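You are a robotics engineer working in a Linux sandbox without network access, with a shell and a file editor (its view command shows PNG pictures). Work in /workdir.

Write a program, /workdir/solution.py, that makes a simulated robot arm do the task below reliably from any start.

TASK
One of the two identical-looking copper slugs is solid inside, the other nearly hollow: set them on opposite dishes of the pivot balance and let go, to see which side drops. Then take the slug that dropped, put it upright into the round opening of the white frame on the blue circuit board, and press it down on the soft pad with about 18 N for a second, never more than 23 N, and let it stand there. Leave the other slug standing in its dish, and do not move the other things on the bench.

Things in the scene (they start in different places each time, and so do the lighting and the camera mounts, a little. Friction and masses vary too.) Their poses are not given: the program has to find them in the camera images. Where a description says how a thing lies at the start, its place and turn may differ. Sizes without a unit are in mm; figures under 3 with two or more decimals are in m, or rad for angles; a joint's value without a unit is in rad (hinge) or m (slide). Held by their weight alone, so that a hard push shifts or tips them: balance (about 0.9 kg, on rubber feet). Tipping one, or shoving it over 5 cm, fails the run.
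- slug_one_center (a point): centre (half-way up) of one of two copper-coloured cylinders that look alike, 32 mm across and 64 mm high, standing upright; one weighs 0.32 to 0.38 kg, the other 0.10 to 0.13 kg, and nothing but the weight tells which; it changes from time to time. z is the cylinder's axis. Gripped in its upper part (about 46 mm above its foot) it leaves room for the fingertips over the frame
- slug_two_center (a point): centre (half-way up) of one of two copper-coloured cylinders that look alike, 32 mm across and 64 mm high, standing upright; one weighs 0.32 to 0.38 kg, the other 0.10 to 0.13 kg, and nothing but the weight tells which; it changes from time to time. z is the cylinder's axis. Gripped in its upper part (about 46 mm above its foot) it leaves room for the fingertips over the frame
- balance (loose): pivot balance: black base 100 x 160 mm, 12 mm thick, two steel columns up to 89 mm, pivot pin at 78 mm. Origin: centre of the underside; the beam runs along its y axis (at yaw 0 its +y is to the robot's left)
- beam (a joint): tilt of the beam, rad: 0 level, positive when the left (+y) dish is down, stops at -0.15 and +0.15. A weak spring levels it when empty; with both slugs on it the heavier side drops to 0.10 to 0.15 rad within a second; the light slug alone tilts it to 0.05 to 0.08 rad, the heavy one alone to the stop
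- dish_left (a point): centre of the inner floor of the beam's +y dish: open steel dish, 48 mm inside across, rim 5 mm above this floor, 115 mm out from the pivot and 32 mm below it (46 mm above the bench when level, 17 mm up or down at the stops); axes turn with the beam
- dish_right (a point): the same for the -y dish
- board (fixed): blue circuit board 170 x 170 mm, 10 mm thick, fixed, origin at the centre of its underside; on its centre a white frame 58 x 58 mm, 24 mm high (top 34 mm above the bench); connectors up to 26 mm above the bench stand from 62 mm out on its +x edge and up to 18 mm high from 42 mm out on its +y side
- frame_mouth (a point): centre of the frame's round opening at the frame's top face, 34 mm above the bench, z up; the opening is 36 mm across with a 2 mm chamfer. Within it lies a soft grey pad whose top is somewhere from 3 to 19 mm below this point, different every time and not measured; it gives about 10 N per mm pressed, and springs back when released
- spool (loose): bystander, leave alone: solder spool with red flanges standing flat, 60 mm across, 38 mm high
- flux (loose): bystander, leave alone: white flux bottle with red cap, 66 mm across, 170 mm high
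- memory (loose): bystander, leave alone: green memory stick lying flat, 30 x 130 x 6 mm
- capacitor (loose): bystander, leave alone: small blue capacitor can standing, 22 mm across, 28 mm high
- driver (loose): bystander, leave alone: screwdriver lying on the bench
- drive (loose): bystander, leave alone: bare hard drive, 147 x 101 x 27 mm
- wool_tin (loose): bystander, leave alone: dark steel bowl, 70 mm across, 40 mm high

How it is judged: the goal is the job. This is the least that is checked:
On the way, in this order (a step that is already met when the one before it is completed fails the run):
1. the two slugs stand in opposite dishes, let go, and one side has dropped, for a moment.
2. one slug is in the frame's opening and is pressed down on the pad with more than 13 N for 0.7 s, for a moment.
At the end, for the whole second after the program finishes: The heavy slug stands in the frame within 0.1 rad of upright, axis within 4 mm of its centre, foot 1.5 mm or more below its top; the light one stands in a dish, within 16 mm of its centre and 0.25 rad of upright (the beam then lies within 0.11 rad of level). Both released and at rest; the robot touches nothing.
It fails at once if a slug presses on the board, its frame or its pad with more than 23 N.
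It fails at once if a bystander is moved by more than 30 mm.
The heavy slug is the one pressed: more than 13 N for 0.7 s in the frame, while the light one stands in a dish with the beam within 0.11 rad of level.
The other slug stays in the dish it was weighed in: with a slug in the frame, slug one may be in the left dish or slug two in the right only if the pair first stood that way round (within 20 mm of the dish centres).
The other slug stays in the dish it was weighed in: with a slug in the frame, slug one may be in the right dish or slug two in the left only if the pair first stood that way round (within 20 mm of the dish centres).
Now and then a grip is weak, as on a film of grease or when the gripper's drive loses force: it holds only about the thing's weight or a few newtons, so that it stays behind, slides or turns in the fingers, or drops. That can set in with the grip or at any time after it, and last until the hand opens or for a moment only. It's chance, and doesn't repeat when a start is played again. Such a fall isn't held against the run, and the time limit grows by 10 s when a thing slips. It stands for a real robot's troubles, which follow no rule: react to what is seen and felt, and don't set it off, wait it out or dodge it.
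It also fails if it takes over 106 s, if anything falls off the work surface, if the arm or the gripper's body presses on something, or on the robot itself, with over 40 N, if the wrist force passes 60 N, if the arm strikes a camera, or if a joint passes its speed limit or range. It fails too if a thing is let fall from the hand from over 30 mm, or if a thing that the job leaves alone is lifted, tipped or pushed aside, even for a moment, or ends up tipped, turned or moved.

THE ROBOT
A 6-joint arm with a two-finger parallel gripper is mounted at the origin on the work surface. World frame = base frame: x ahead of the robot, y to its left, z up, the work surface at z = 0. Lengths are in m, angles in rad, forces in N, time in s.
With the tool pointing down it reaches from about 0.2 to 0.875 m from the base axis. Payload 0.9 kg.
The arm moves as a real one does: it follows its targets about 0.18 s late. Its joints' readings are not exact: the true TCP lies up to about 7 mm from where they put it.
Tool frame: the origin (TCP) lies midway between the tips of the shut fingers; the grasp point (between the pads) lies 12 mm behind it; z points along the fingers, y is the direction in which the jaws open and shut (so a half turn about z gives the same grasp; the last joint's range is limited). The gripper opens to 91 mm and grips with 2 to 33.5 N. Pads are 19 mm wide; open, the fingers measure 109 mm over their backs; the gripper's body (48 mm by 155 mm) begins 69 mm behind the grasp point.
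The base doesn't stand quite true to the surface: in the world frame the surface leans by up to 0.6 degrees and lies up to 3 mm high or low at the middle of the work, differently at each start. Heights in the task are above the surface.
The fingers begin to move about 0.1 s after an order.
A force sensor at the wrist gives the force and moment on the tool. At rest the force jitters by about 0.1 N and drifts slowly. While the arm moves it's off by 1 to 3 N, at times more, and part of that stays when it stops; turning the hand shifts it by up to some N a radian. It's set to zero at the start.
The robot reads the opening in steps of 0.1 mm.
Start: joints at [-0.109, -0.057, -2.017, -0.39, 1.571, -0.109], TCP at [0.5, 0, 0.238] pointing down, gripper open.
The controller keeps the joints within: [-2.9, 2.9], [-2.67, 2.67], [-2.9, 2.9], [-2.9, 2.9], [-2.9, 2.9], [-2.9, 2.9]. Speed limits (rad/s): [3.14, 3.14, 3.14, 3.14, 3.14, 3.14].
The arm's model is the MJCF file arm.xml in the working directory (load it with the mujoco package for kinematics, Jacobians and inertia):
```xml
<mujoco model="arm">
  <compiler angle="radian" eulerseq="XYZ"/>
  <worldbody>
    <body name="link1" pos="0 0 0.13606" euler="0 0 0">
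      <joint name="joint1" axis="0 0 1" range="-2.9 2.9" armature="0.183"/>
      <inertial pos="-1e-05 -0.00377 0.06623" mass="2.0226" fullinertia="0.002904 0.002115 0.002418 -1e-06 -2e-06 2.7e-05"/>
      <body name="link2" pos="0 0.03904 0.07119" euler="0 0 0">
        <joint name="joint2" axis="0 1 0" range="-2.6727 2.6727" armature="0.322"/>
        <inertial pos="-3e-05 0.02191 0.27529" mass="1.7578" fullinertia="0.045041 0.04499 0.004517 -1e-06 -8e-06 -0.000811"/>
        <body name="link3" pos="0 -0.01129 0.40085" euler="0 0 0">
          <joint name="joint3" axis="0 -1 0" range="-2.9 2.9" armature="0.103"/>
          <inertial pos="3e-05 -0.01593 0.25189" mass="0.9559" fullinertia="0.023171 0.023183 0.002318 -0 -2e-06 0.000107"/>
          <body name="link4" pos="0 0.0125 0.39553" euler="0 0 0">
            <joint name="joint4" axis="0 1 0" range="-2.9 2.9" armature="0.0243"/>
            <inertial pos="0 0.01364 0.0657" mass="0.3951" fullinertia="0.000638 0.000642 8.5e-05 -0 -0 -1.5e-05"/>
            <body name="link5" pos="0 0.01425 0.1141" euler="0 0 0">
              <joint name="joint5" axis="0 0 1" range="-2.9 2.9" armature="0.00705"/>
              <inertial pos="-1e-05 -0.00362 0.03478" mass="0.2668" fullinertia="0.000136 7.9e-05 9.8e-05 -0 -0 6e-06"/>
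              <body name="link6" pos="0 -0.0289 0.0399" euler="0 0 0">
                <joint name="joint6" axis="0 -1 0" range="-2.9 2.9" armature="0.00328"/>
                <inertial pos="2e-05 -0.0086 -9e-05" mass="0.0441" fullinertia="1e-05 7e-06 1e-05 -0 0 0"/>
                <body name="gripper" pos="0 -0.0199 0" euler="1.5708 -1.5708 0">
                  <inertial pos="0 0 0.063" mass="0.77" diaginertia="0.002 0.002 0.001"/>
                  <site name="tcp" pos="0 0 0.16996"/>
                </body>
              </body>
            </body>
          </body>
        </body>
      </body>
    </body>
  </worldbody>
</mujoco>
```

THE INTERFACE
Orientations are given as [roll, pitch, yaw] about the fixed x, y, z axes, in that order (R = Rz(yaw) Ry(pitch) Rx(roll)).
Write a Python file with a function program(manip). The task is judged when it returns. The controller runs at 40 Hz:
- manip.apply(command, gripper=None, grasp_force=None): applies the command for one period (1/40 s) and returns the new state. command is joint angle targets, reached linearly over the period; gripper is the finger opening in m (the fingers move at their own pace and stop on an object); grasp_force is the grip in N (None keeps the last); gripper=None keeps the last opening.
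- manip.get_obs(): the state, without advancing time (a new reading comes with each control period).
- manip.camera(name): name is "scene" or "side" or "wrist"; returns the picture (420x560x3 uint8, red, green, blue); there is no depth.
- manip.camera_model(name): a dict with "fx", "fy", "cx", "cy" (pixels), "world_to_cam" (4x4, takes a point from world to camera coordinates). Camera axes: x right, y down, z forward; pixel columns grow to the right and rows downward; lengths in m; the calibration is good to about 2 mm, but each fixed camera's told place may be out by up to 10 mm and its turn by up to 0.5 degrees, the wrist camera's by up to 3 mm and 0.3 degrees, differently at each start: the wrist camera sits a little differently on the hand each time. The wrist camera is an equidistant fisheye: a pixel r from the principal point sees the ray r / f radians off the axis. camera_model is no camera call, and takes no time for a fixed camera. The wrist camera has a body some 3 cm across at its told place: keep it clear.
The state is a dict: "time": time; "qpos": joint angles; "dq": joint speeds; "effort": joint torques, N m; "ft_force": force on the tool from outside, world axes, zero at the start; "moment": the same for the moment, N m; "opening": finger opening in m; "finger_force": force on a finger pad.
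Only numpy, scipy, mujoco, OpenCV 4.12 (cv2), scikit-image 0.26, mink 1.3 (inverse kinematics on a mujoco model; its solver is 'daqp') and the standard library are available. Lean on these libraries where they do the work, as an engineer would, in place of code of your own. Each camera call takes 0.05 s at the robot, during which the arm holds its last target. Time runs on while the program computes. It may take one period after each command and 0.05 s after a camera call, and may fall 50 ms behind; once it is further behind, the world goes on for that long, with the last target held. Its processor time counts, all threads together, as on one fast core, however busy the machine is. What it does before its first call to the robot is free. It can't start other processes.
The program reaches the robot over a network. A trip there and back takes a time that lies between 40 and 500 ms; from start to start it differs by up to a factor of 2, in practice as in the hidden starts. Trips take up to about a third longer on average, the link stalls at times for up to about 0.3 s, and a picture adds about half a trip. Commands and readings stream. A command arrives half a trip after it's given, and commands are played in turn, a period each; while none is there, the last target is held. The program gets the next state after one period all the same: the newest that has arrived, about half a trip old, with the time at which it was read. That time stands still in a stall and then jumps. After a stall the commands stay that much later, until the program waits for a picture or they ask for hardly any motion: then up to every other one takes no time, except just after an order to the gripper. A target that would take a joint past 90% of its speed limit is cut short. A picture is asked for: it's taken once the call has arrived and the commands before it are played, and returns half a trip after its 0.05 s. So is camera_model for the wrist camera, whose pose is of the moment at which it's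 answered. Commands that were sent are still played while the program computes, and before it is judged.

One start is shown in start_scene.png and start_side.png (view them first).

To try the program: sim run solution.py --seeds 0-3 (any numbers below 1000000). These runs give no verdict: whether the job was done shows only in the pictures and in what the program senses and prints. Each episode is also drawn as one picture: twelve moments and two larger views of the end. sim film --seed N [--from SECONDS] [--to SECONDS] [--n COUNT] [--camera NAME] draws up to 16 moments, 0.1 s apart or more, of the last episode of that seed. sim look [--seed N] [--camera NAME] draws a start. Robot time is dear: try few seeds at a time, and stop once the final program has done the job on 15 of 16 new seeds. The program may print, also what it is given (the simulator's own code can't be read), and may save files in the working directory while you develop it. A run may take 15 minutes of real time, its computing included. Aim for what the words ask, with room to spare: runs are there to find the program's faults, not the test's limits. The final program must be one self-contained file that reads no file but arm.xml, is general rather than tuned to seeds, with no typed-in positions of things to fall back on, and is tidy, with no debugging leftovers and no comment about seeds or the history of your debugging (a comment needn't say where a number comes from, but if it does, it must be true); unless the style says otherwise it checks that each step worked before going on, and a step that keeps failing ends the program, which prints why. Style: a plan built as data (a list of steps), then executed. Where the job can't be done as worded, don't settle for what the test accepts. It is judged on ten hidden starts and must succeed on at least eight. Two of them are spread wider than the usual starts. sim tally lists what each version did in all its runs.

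```bash
cd /workdir; ls -la; cat arm.xml | head -5; sim --help; nproc
```

View /workdir/start_scene.png

View /workdir/start_side.png

```text
total 648
drwxr-xr-x  3 agent agent   4096 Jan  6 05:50 .
drwxr-xr-x 23 root  root    4096 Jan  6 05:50 ..
-rw-r--r--  1 agent agent   2070 Jan  1  1970 arm.xml
drwxr-xr-x  2 agent agent   4096 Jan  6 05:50 pics
-rw-r--r--  1 agent agent 325560 Jan  1  1970 start_scene.png
-rw-r--r--  1 agent agent 315543 Jan  1  1970 start_side.png
<mujoco model="arm">
  <compiler angle="radian" eulerseq="XYZ"/>
  <worldbody>
    <body name="link1" pos="0 0 0.13606" euler="0 0 0">
      <joint name="joint1" axis="0 0 1" range="-2.9 2.9" armature="0.183"/>
usage: sim [-h] {run,look,film,tally} ...

positional arguments:
  {run,look,film,tally}

options:
  -h, --help            show this help message and exit
4
```

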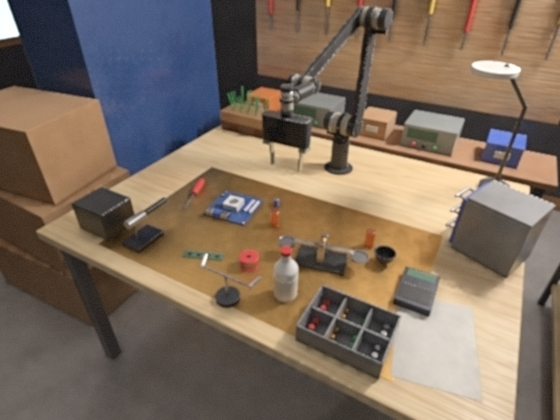

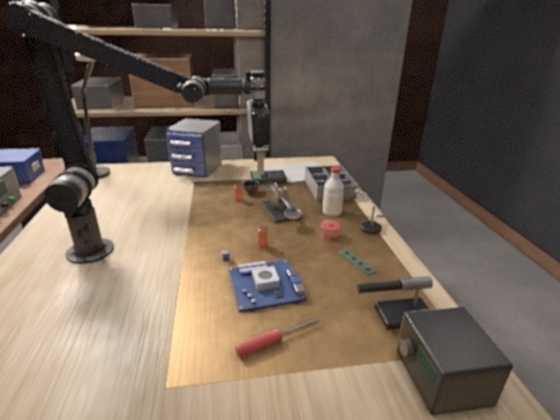

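```bash
cd /workdir; for c in run look film tally; do sim $c --help; done; ls pics; sim look --seed 1 --camera wrist; sim look --seed 1;  sim look --seed 2 --camera scene; ls pics; python -c "import sys;print(sys.version)"; pip list 2>/dev/null
```

```text
usage: sim run [-h] [--seeds SEEDS] [--film] program

positional arguments:
  program

options:
  -h, --help     show this help message and exit
  --seeds SEEDS
  --film
usage: sim look [-h] [--seed SEED] [--camera CAMERA]

options:
  -h, --help       show this help message and exit
  --seed SEED
  --camera CAMERA
usage: sim film [-h] [--seed SEED] [--from START] [--to STOP] [--n N]
                [--camera CAMERA]

options:
  -h, --help       show this help message and exit
  --seed SEED
  --from START
  --to STOP
  --n N
  --camera CAMERA
usage: sim tally [-h] [program]

positional arguments:
  program

options:
  -h, --help  show this help message and exit
picture: /workdir/pics/look_1.png
picture: /workdir/pics/look_2.png
picture: /workdir/pics/look_3.png
look_1.png
look_2.png
look_3.png
3.13.15 (main, Aug  5 2026, 12:25:43) [GCC 15.3.0]
```

View /workdir/pics/look_1.png

View /workdir/pics/look_2.png

View /workdir/pics/look_3.png

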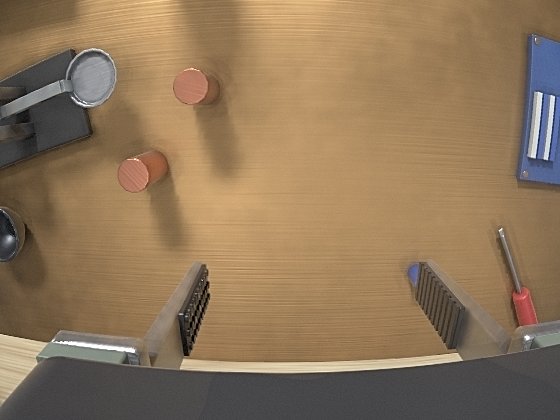

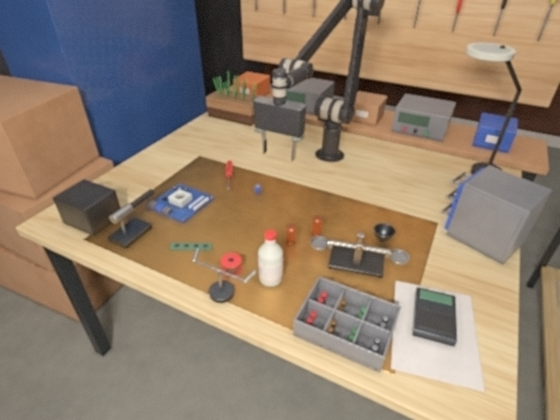

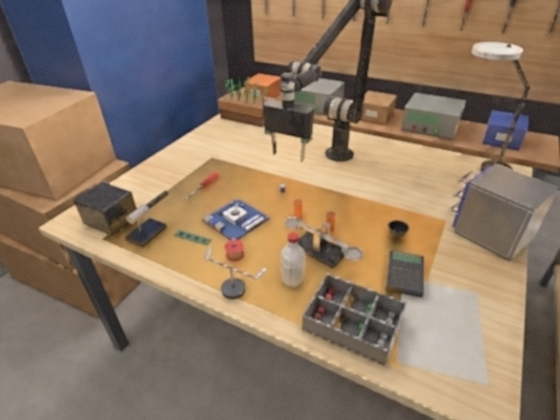

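```bash
cd /workdir; mkdir -p looks; for s in 0 1 2 3 4 5 6 7 8 9 10 11; do for c in scene side wrist; do p=$(sim look --seed $s --camera $c | awk '{print $2}'); mv $p looks/${c}_$s.png; done; done
python -c "
import cv2,numpy as np
for c in ['scene','side','wrist']:
    ims=[cv2.imread(f'looks/{c}_{s}.png') for s in range(12)]
    print(ims[0].shape)
    cv2.imwrite(f'looks/all_{c}.png',np.vstack([np.hstack(ims[i*3:i*3+3]) for i in range(4)]))
"
```

```text
(420, 560, 3)
(420, 560, 3)
(420, 560, 3)
```

View /workdir/looks/all_scene.png

View /workdir/looks/all_side.png

View /workdir/looks/all_wrist.png

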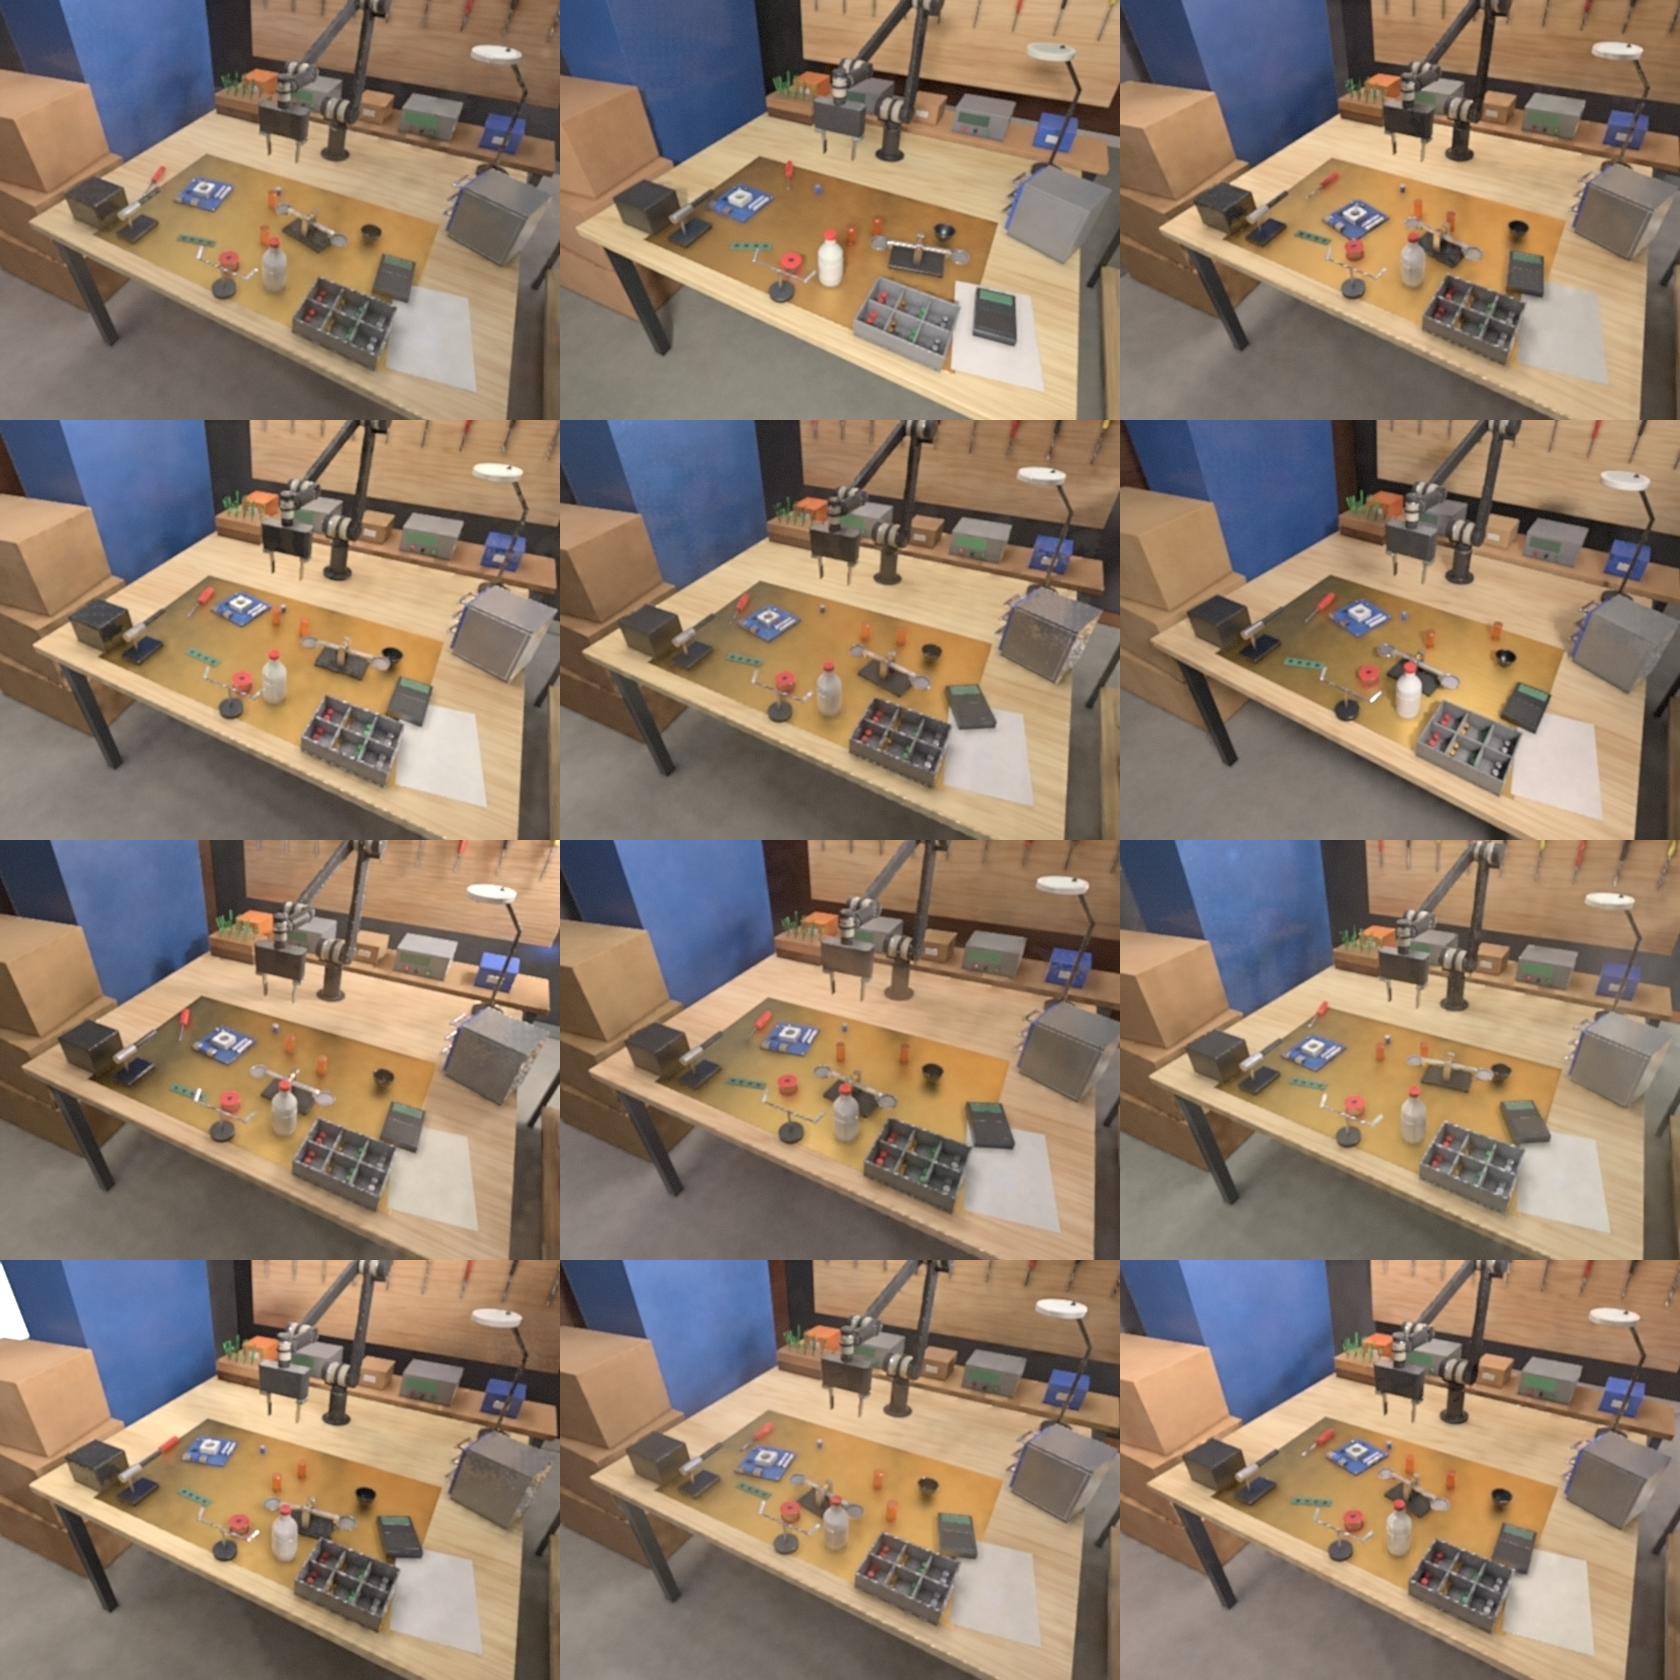

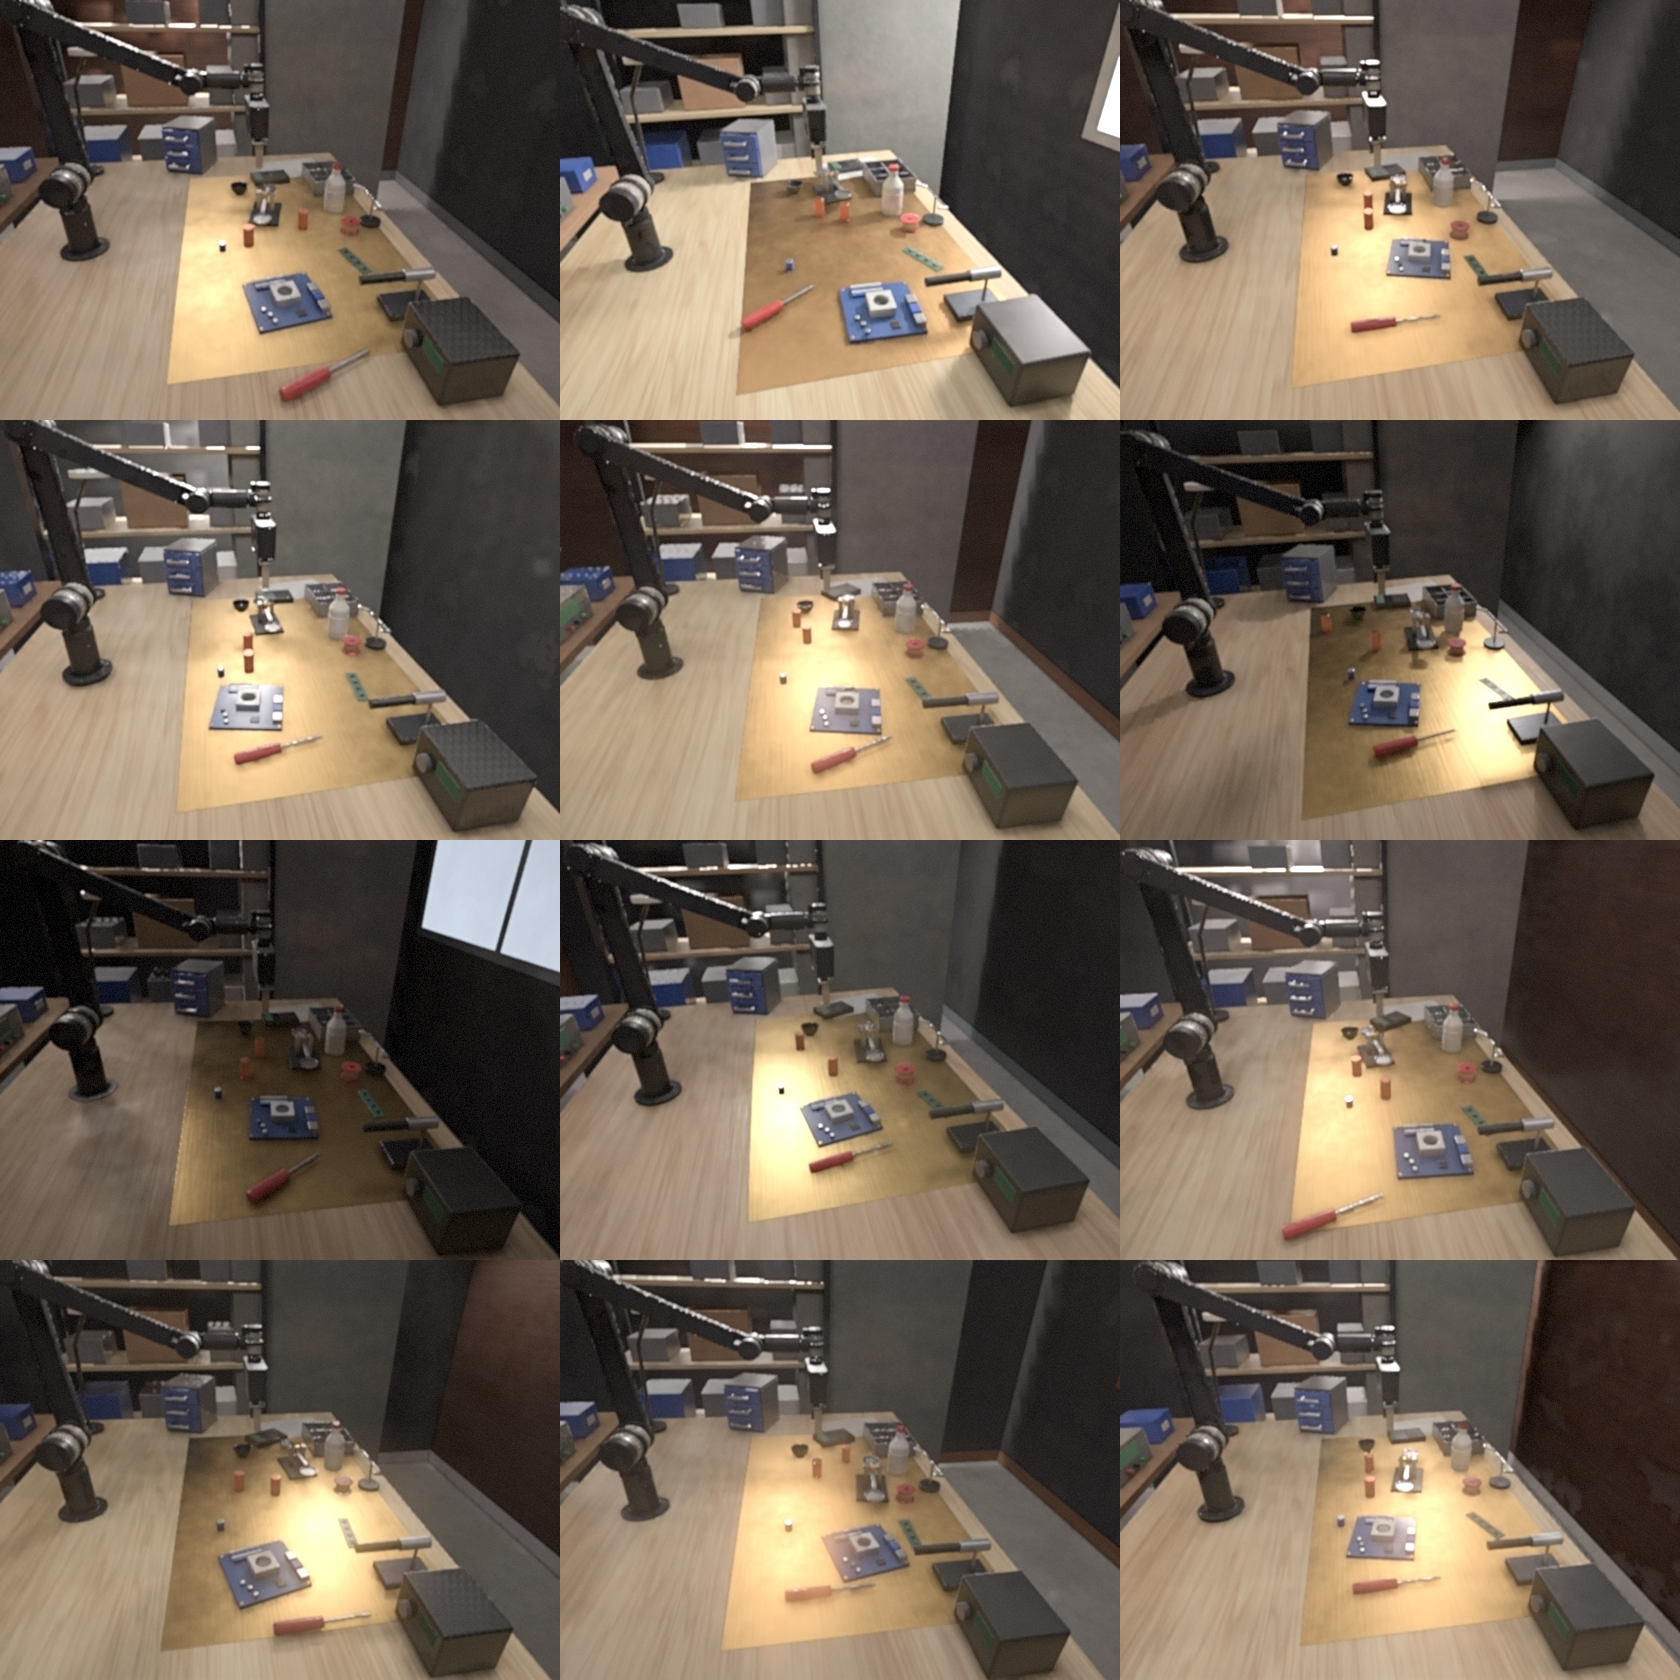

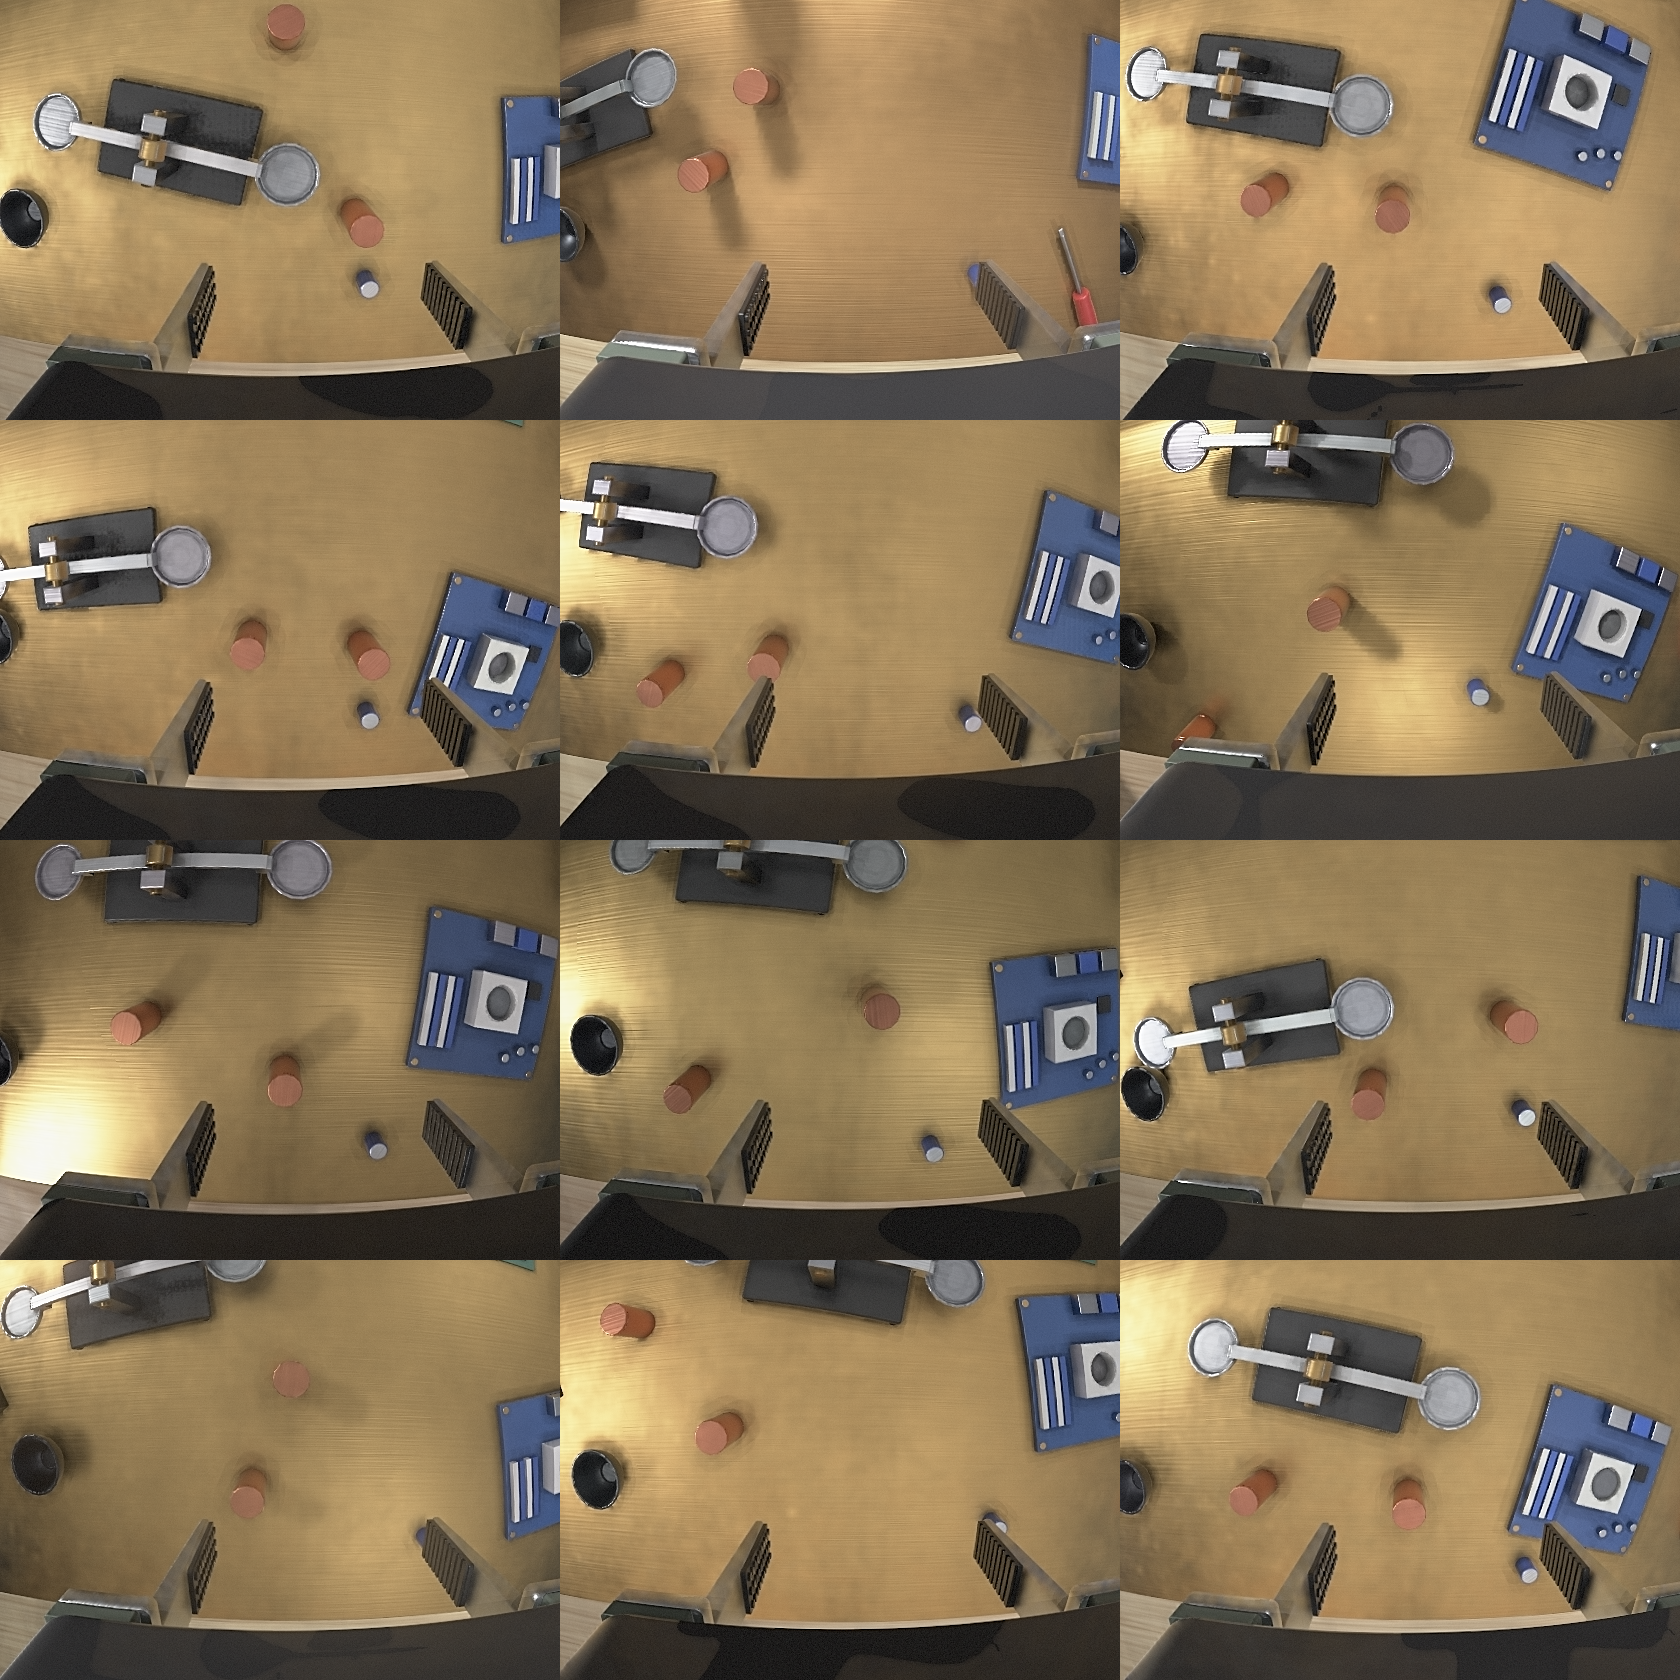

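```bash
cd /workdir; mkdir -p dev data; cat > dev/probe.py <<'EOF'
import numpy as np, mujoco, pickle, time, cv2, os
from scipy.spatial.transform import Rotation as Rot
m=mujoco.MjModel.from_xml_path('arm.xml'); d=mujoco.MjData(m)
def fk(q):
    d.qpos[:]=q; mujoco.mj_kinematics(m,d); mujoco.mj_comPos(m,d)
    T=np.eye(4); T[:3,:3]=d.site_xmat[0].reshape(3,3); T[:3,3]=d.site_xpos[0]; return T
def ik(T,q):
    q=q.copy(); J=np.zeros((6,6))
    for i in range(30):
        C=fk(q); e=np.r_[T[:3,3]-C[:3,3],Rot.from_matrix(T[:3,:3]@C[:3,:3].T).as_rotvec()]
        if np.abs(e).max()<1e-7: break
        mujoco.mj_jacSite(m,d,J[:3],J[3:],0); q+=np.linalg.solve(J,e)
    return q
def program(manip):
    np.set_printoptions(precision=4,suppress=True)
    o=manip.get_obs(); print(o); q=np.array(o['qpos']); T0=fk(q); print(T0)
    log=[]; shots=[]
    for n in ['scene','side','wrist']:
        cm=manip.camera_model(n); print(n,cm, manip.get_obs()['time'])
    X=np.linalg.inv(T0)@np.linalg.inv(np.array(cm['world_to_cam'])); print('cam in tool',X)
    st={'q':q,'T':T0}
    def step(q,g=None):
        o=manip.apply(q,gripper=g); log.append((q.copy(),o)); return o
    def move(p,yaw,dur,g=None):
        A=st['T']; R=Rot.from_euler('z',yaw).as_matrix()@T0[:3,:3]; rv=Rot.from_matrix(R@A[:3,:3].T).as_rotvec()
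        n=int(dur*40)
        for i in range(1,n+1):
            s=i/n; s=s**3*(10-15*s+6*s*s); T=np.eye(4); T[:3,3]=A[:3,3]+(np.array(p)-A[:3,3])*s; T[:3,:3]=Rot.from_rotvec(rv*s).as_matrix()@A[:3,:3]
            st['q']=ik(T,st['q']); step(st['q'],g)
        st['T']=T
        for i in range(40): step(st['q'])
    def shot():
        t=manip.get_obs()['time']; im=manip.camera('wrist'); o=manip.get_obs(); cm=manip.camera_model('wrist')
        print('shot',t,o['time'],manip.get_obs()['time'],fk(o['qpos'])[:3,3],st['T'][:3,3],o['ft_force'],o['opening'])
        shots.append((im,o,cm))
    shot()
    move([0.45,0.15,0.36],0,1.5); shot()
    move([0.45,-0.2,0.36],0,1.5); shot()
    move([0.45,0.0,0.45],0,1.5,0.0); shot()
    move([0.45,0.0,0.25],1.57,2.0,0.032); shot()
    move([0.45,0.0,0.25],-1.57,3.0,0.06); shot()
    pickle.dump((log,shots),open('data/probe.pkl','wb'))
EOF
time sim run dev/probe.py --seeds 0
```

```text
seed 0: ran (17.69 s)
  peaks (forces smoothed over 0.04 s; joint_speed as a share of its limit): {'wrist_N': 0.86, 'joint_speed': 0.62}
  printed:
    {'time': 0.0, 'qpos': array([-0.1079, -0.0549, -2.02  , -0.3869,  1.5737, -0.1093]), 'dq': array([ 0.0003, -0.0001, -0.0007, -0.0002, -0.001 ,  0.0001]), 'effort': array([-0.0341, -8.3797,  9.4057, -1.9822, -0.0156,  0.007 ]), 'ft_force': array([0., 0., 0.]), 'moment': array([-0.    , -0.0006,  0.0003]), 'finger_force': 0.0, 'opening': 0.09119999999999999}
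    [[ 1.      0.0014 -0.0071  0.4986]
     [ 0.0014 -1.      0.0037  0.0015]
     [-0.0071 -0.0037 -1.      0.2356]
     [ 0.      0.      0.      1.    ]]
    scene {'fx': 383.15094703671434, 'fy': 383.15094703671434, 'cx': 277.68960846203186, 'cy': 213.72275652338334, 'world_to_cam': array([[-0.4806,  0.8768,  0.016 ,  0.2427],
           [ 0.5418,  0.3112, -0.7807, -0.2505],
           [-0.6895, -0.3666, -0.6246,  1.6968],
           [ 0.    ,  0.    ,  0.    ,  1.    ]])} 0.0
    side {'fx': 373.6075200047848, 'fy': 373.6075200047848, 'cx': 281.55576385292244, 'cy': 210.05756776984074, 'world_to_cam': array([[ 0.9847, -0.1741,  0.0041, -0.5618],
           [-0.0744, -0.4419, -0.894 ,  0.1147],
           [ 0.1574,  0.88  , -0.4481,  1.0767],
           [ 0.    ,  0.    ,  0.    ,  1.    ]])} 0.0
    wrist {'fx': 385.07245747599154, 'fy': 385.07245747599154, 'cx': 280.53358668694955, 'cy': 211.1613310408985, 'world_to_cam': array([[ 0.0007, -1.    , -0.0037,  0.0182],
           [-0.9623, -0.0017,  0.272 ,  0.4446],
           [-0.272 ,  0.0034, -0.9623,  0.5249],
           [ 0.    ,  0.    ,  0.    ,  1.    ]])} 0.05
    cam in tool [[-0.0006 -0.9642 -0.2652  0.071 ]
     [ 1.     -0.0006 -0.0002 -0.0161]
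     [ 0.     -0.2652  0.9642 -0.149 ]
     [ 0.      0.      0.      1.    ]]
    shot 0.05 0.2417 0.375 [0.4986 0.0015 0.2357] [0.4986 0.0015 0.2356] [-0.0537 -0.0739  0.1157] 0.09119999999999999
    shot 2.875 3.0667 3.1583 [0.45 0.15 0.36] [0.45 0.15 0.36] [-0.1475  0.1764 -0.4003] 0.09119999999999999
    shot 5.6583 5.85 5.9583 [ 0.4502 -0.1996  0.36  ] [ 0.45 -0.2   0.36] [-0.0645  0.0286 -0.1219] 0.09119999999999999
    shot 8.4583 8.65 8.7583 [0.45 0.   0.45] [0.45 0.   0.45] [ 0.1565  0.1596 -0.0767] 0.00045
    shot 11.75 11.9417 12.0583 [0.45 0.   0.25] [0.45 0.   0.25] [-10.9184  -7.1304  -0.2813] 0.03195
    shot 16.05 16.2583 16.35 [ 0.45 -0.    0.25] [0.45 0.   0.25] [  7.183  -10.5305  -0.1052] 0.06
seed 0 drawn, picture: /workdir/pics/film_1_0.png
1 run

real	0m47.140s
user	0m0.076s
sys	0m0.013s
```

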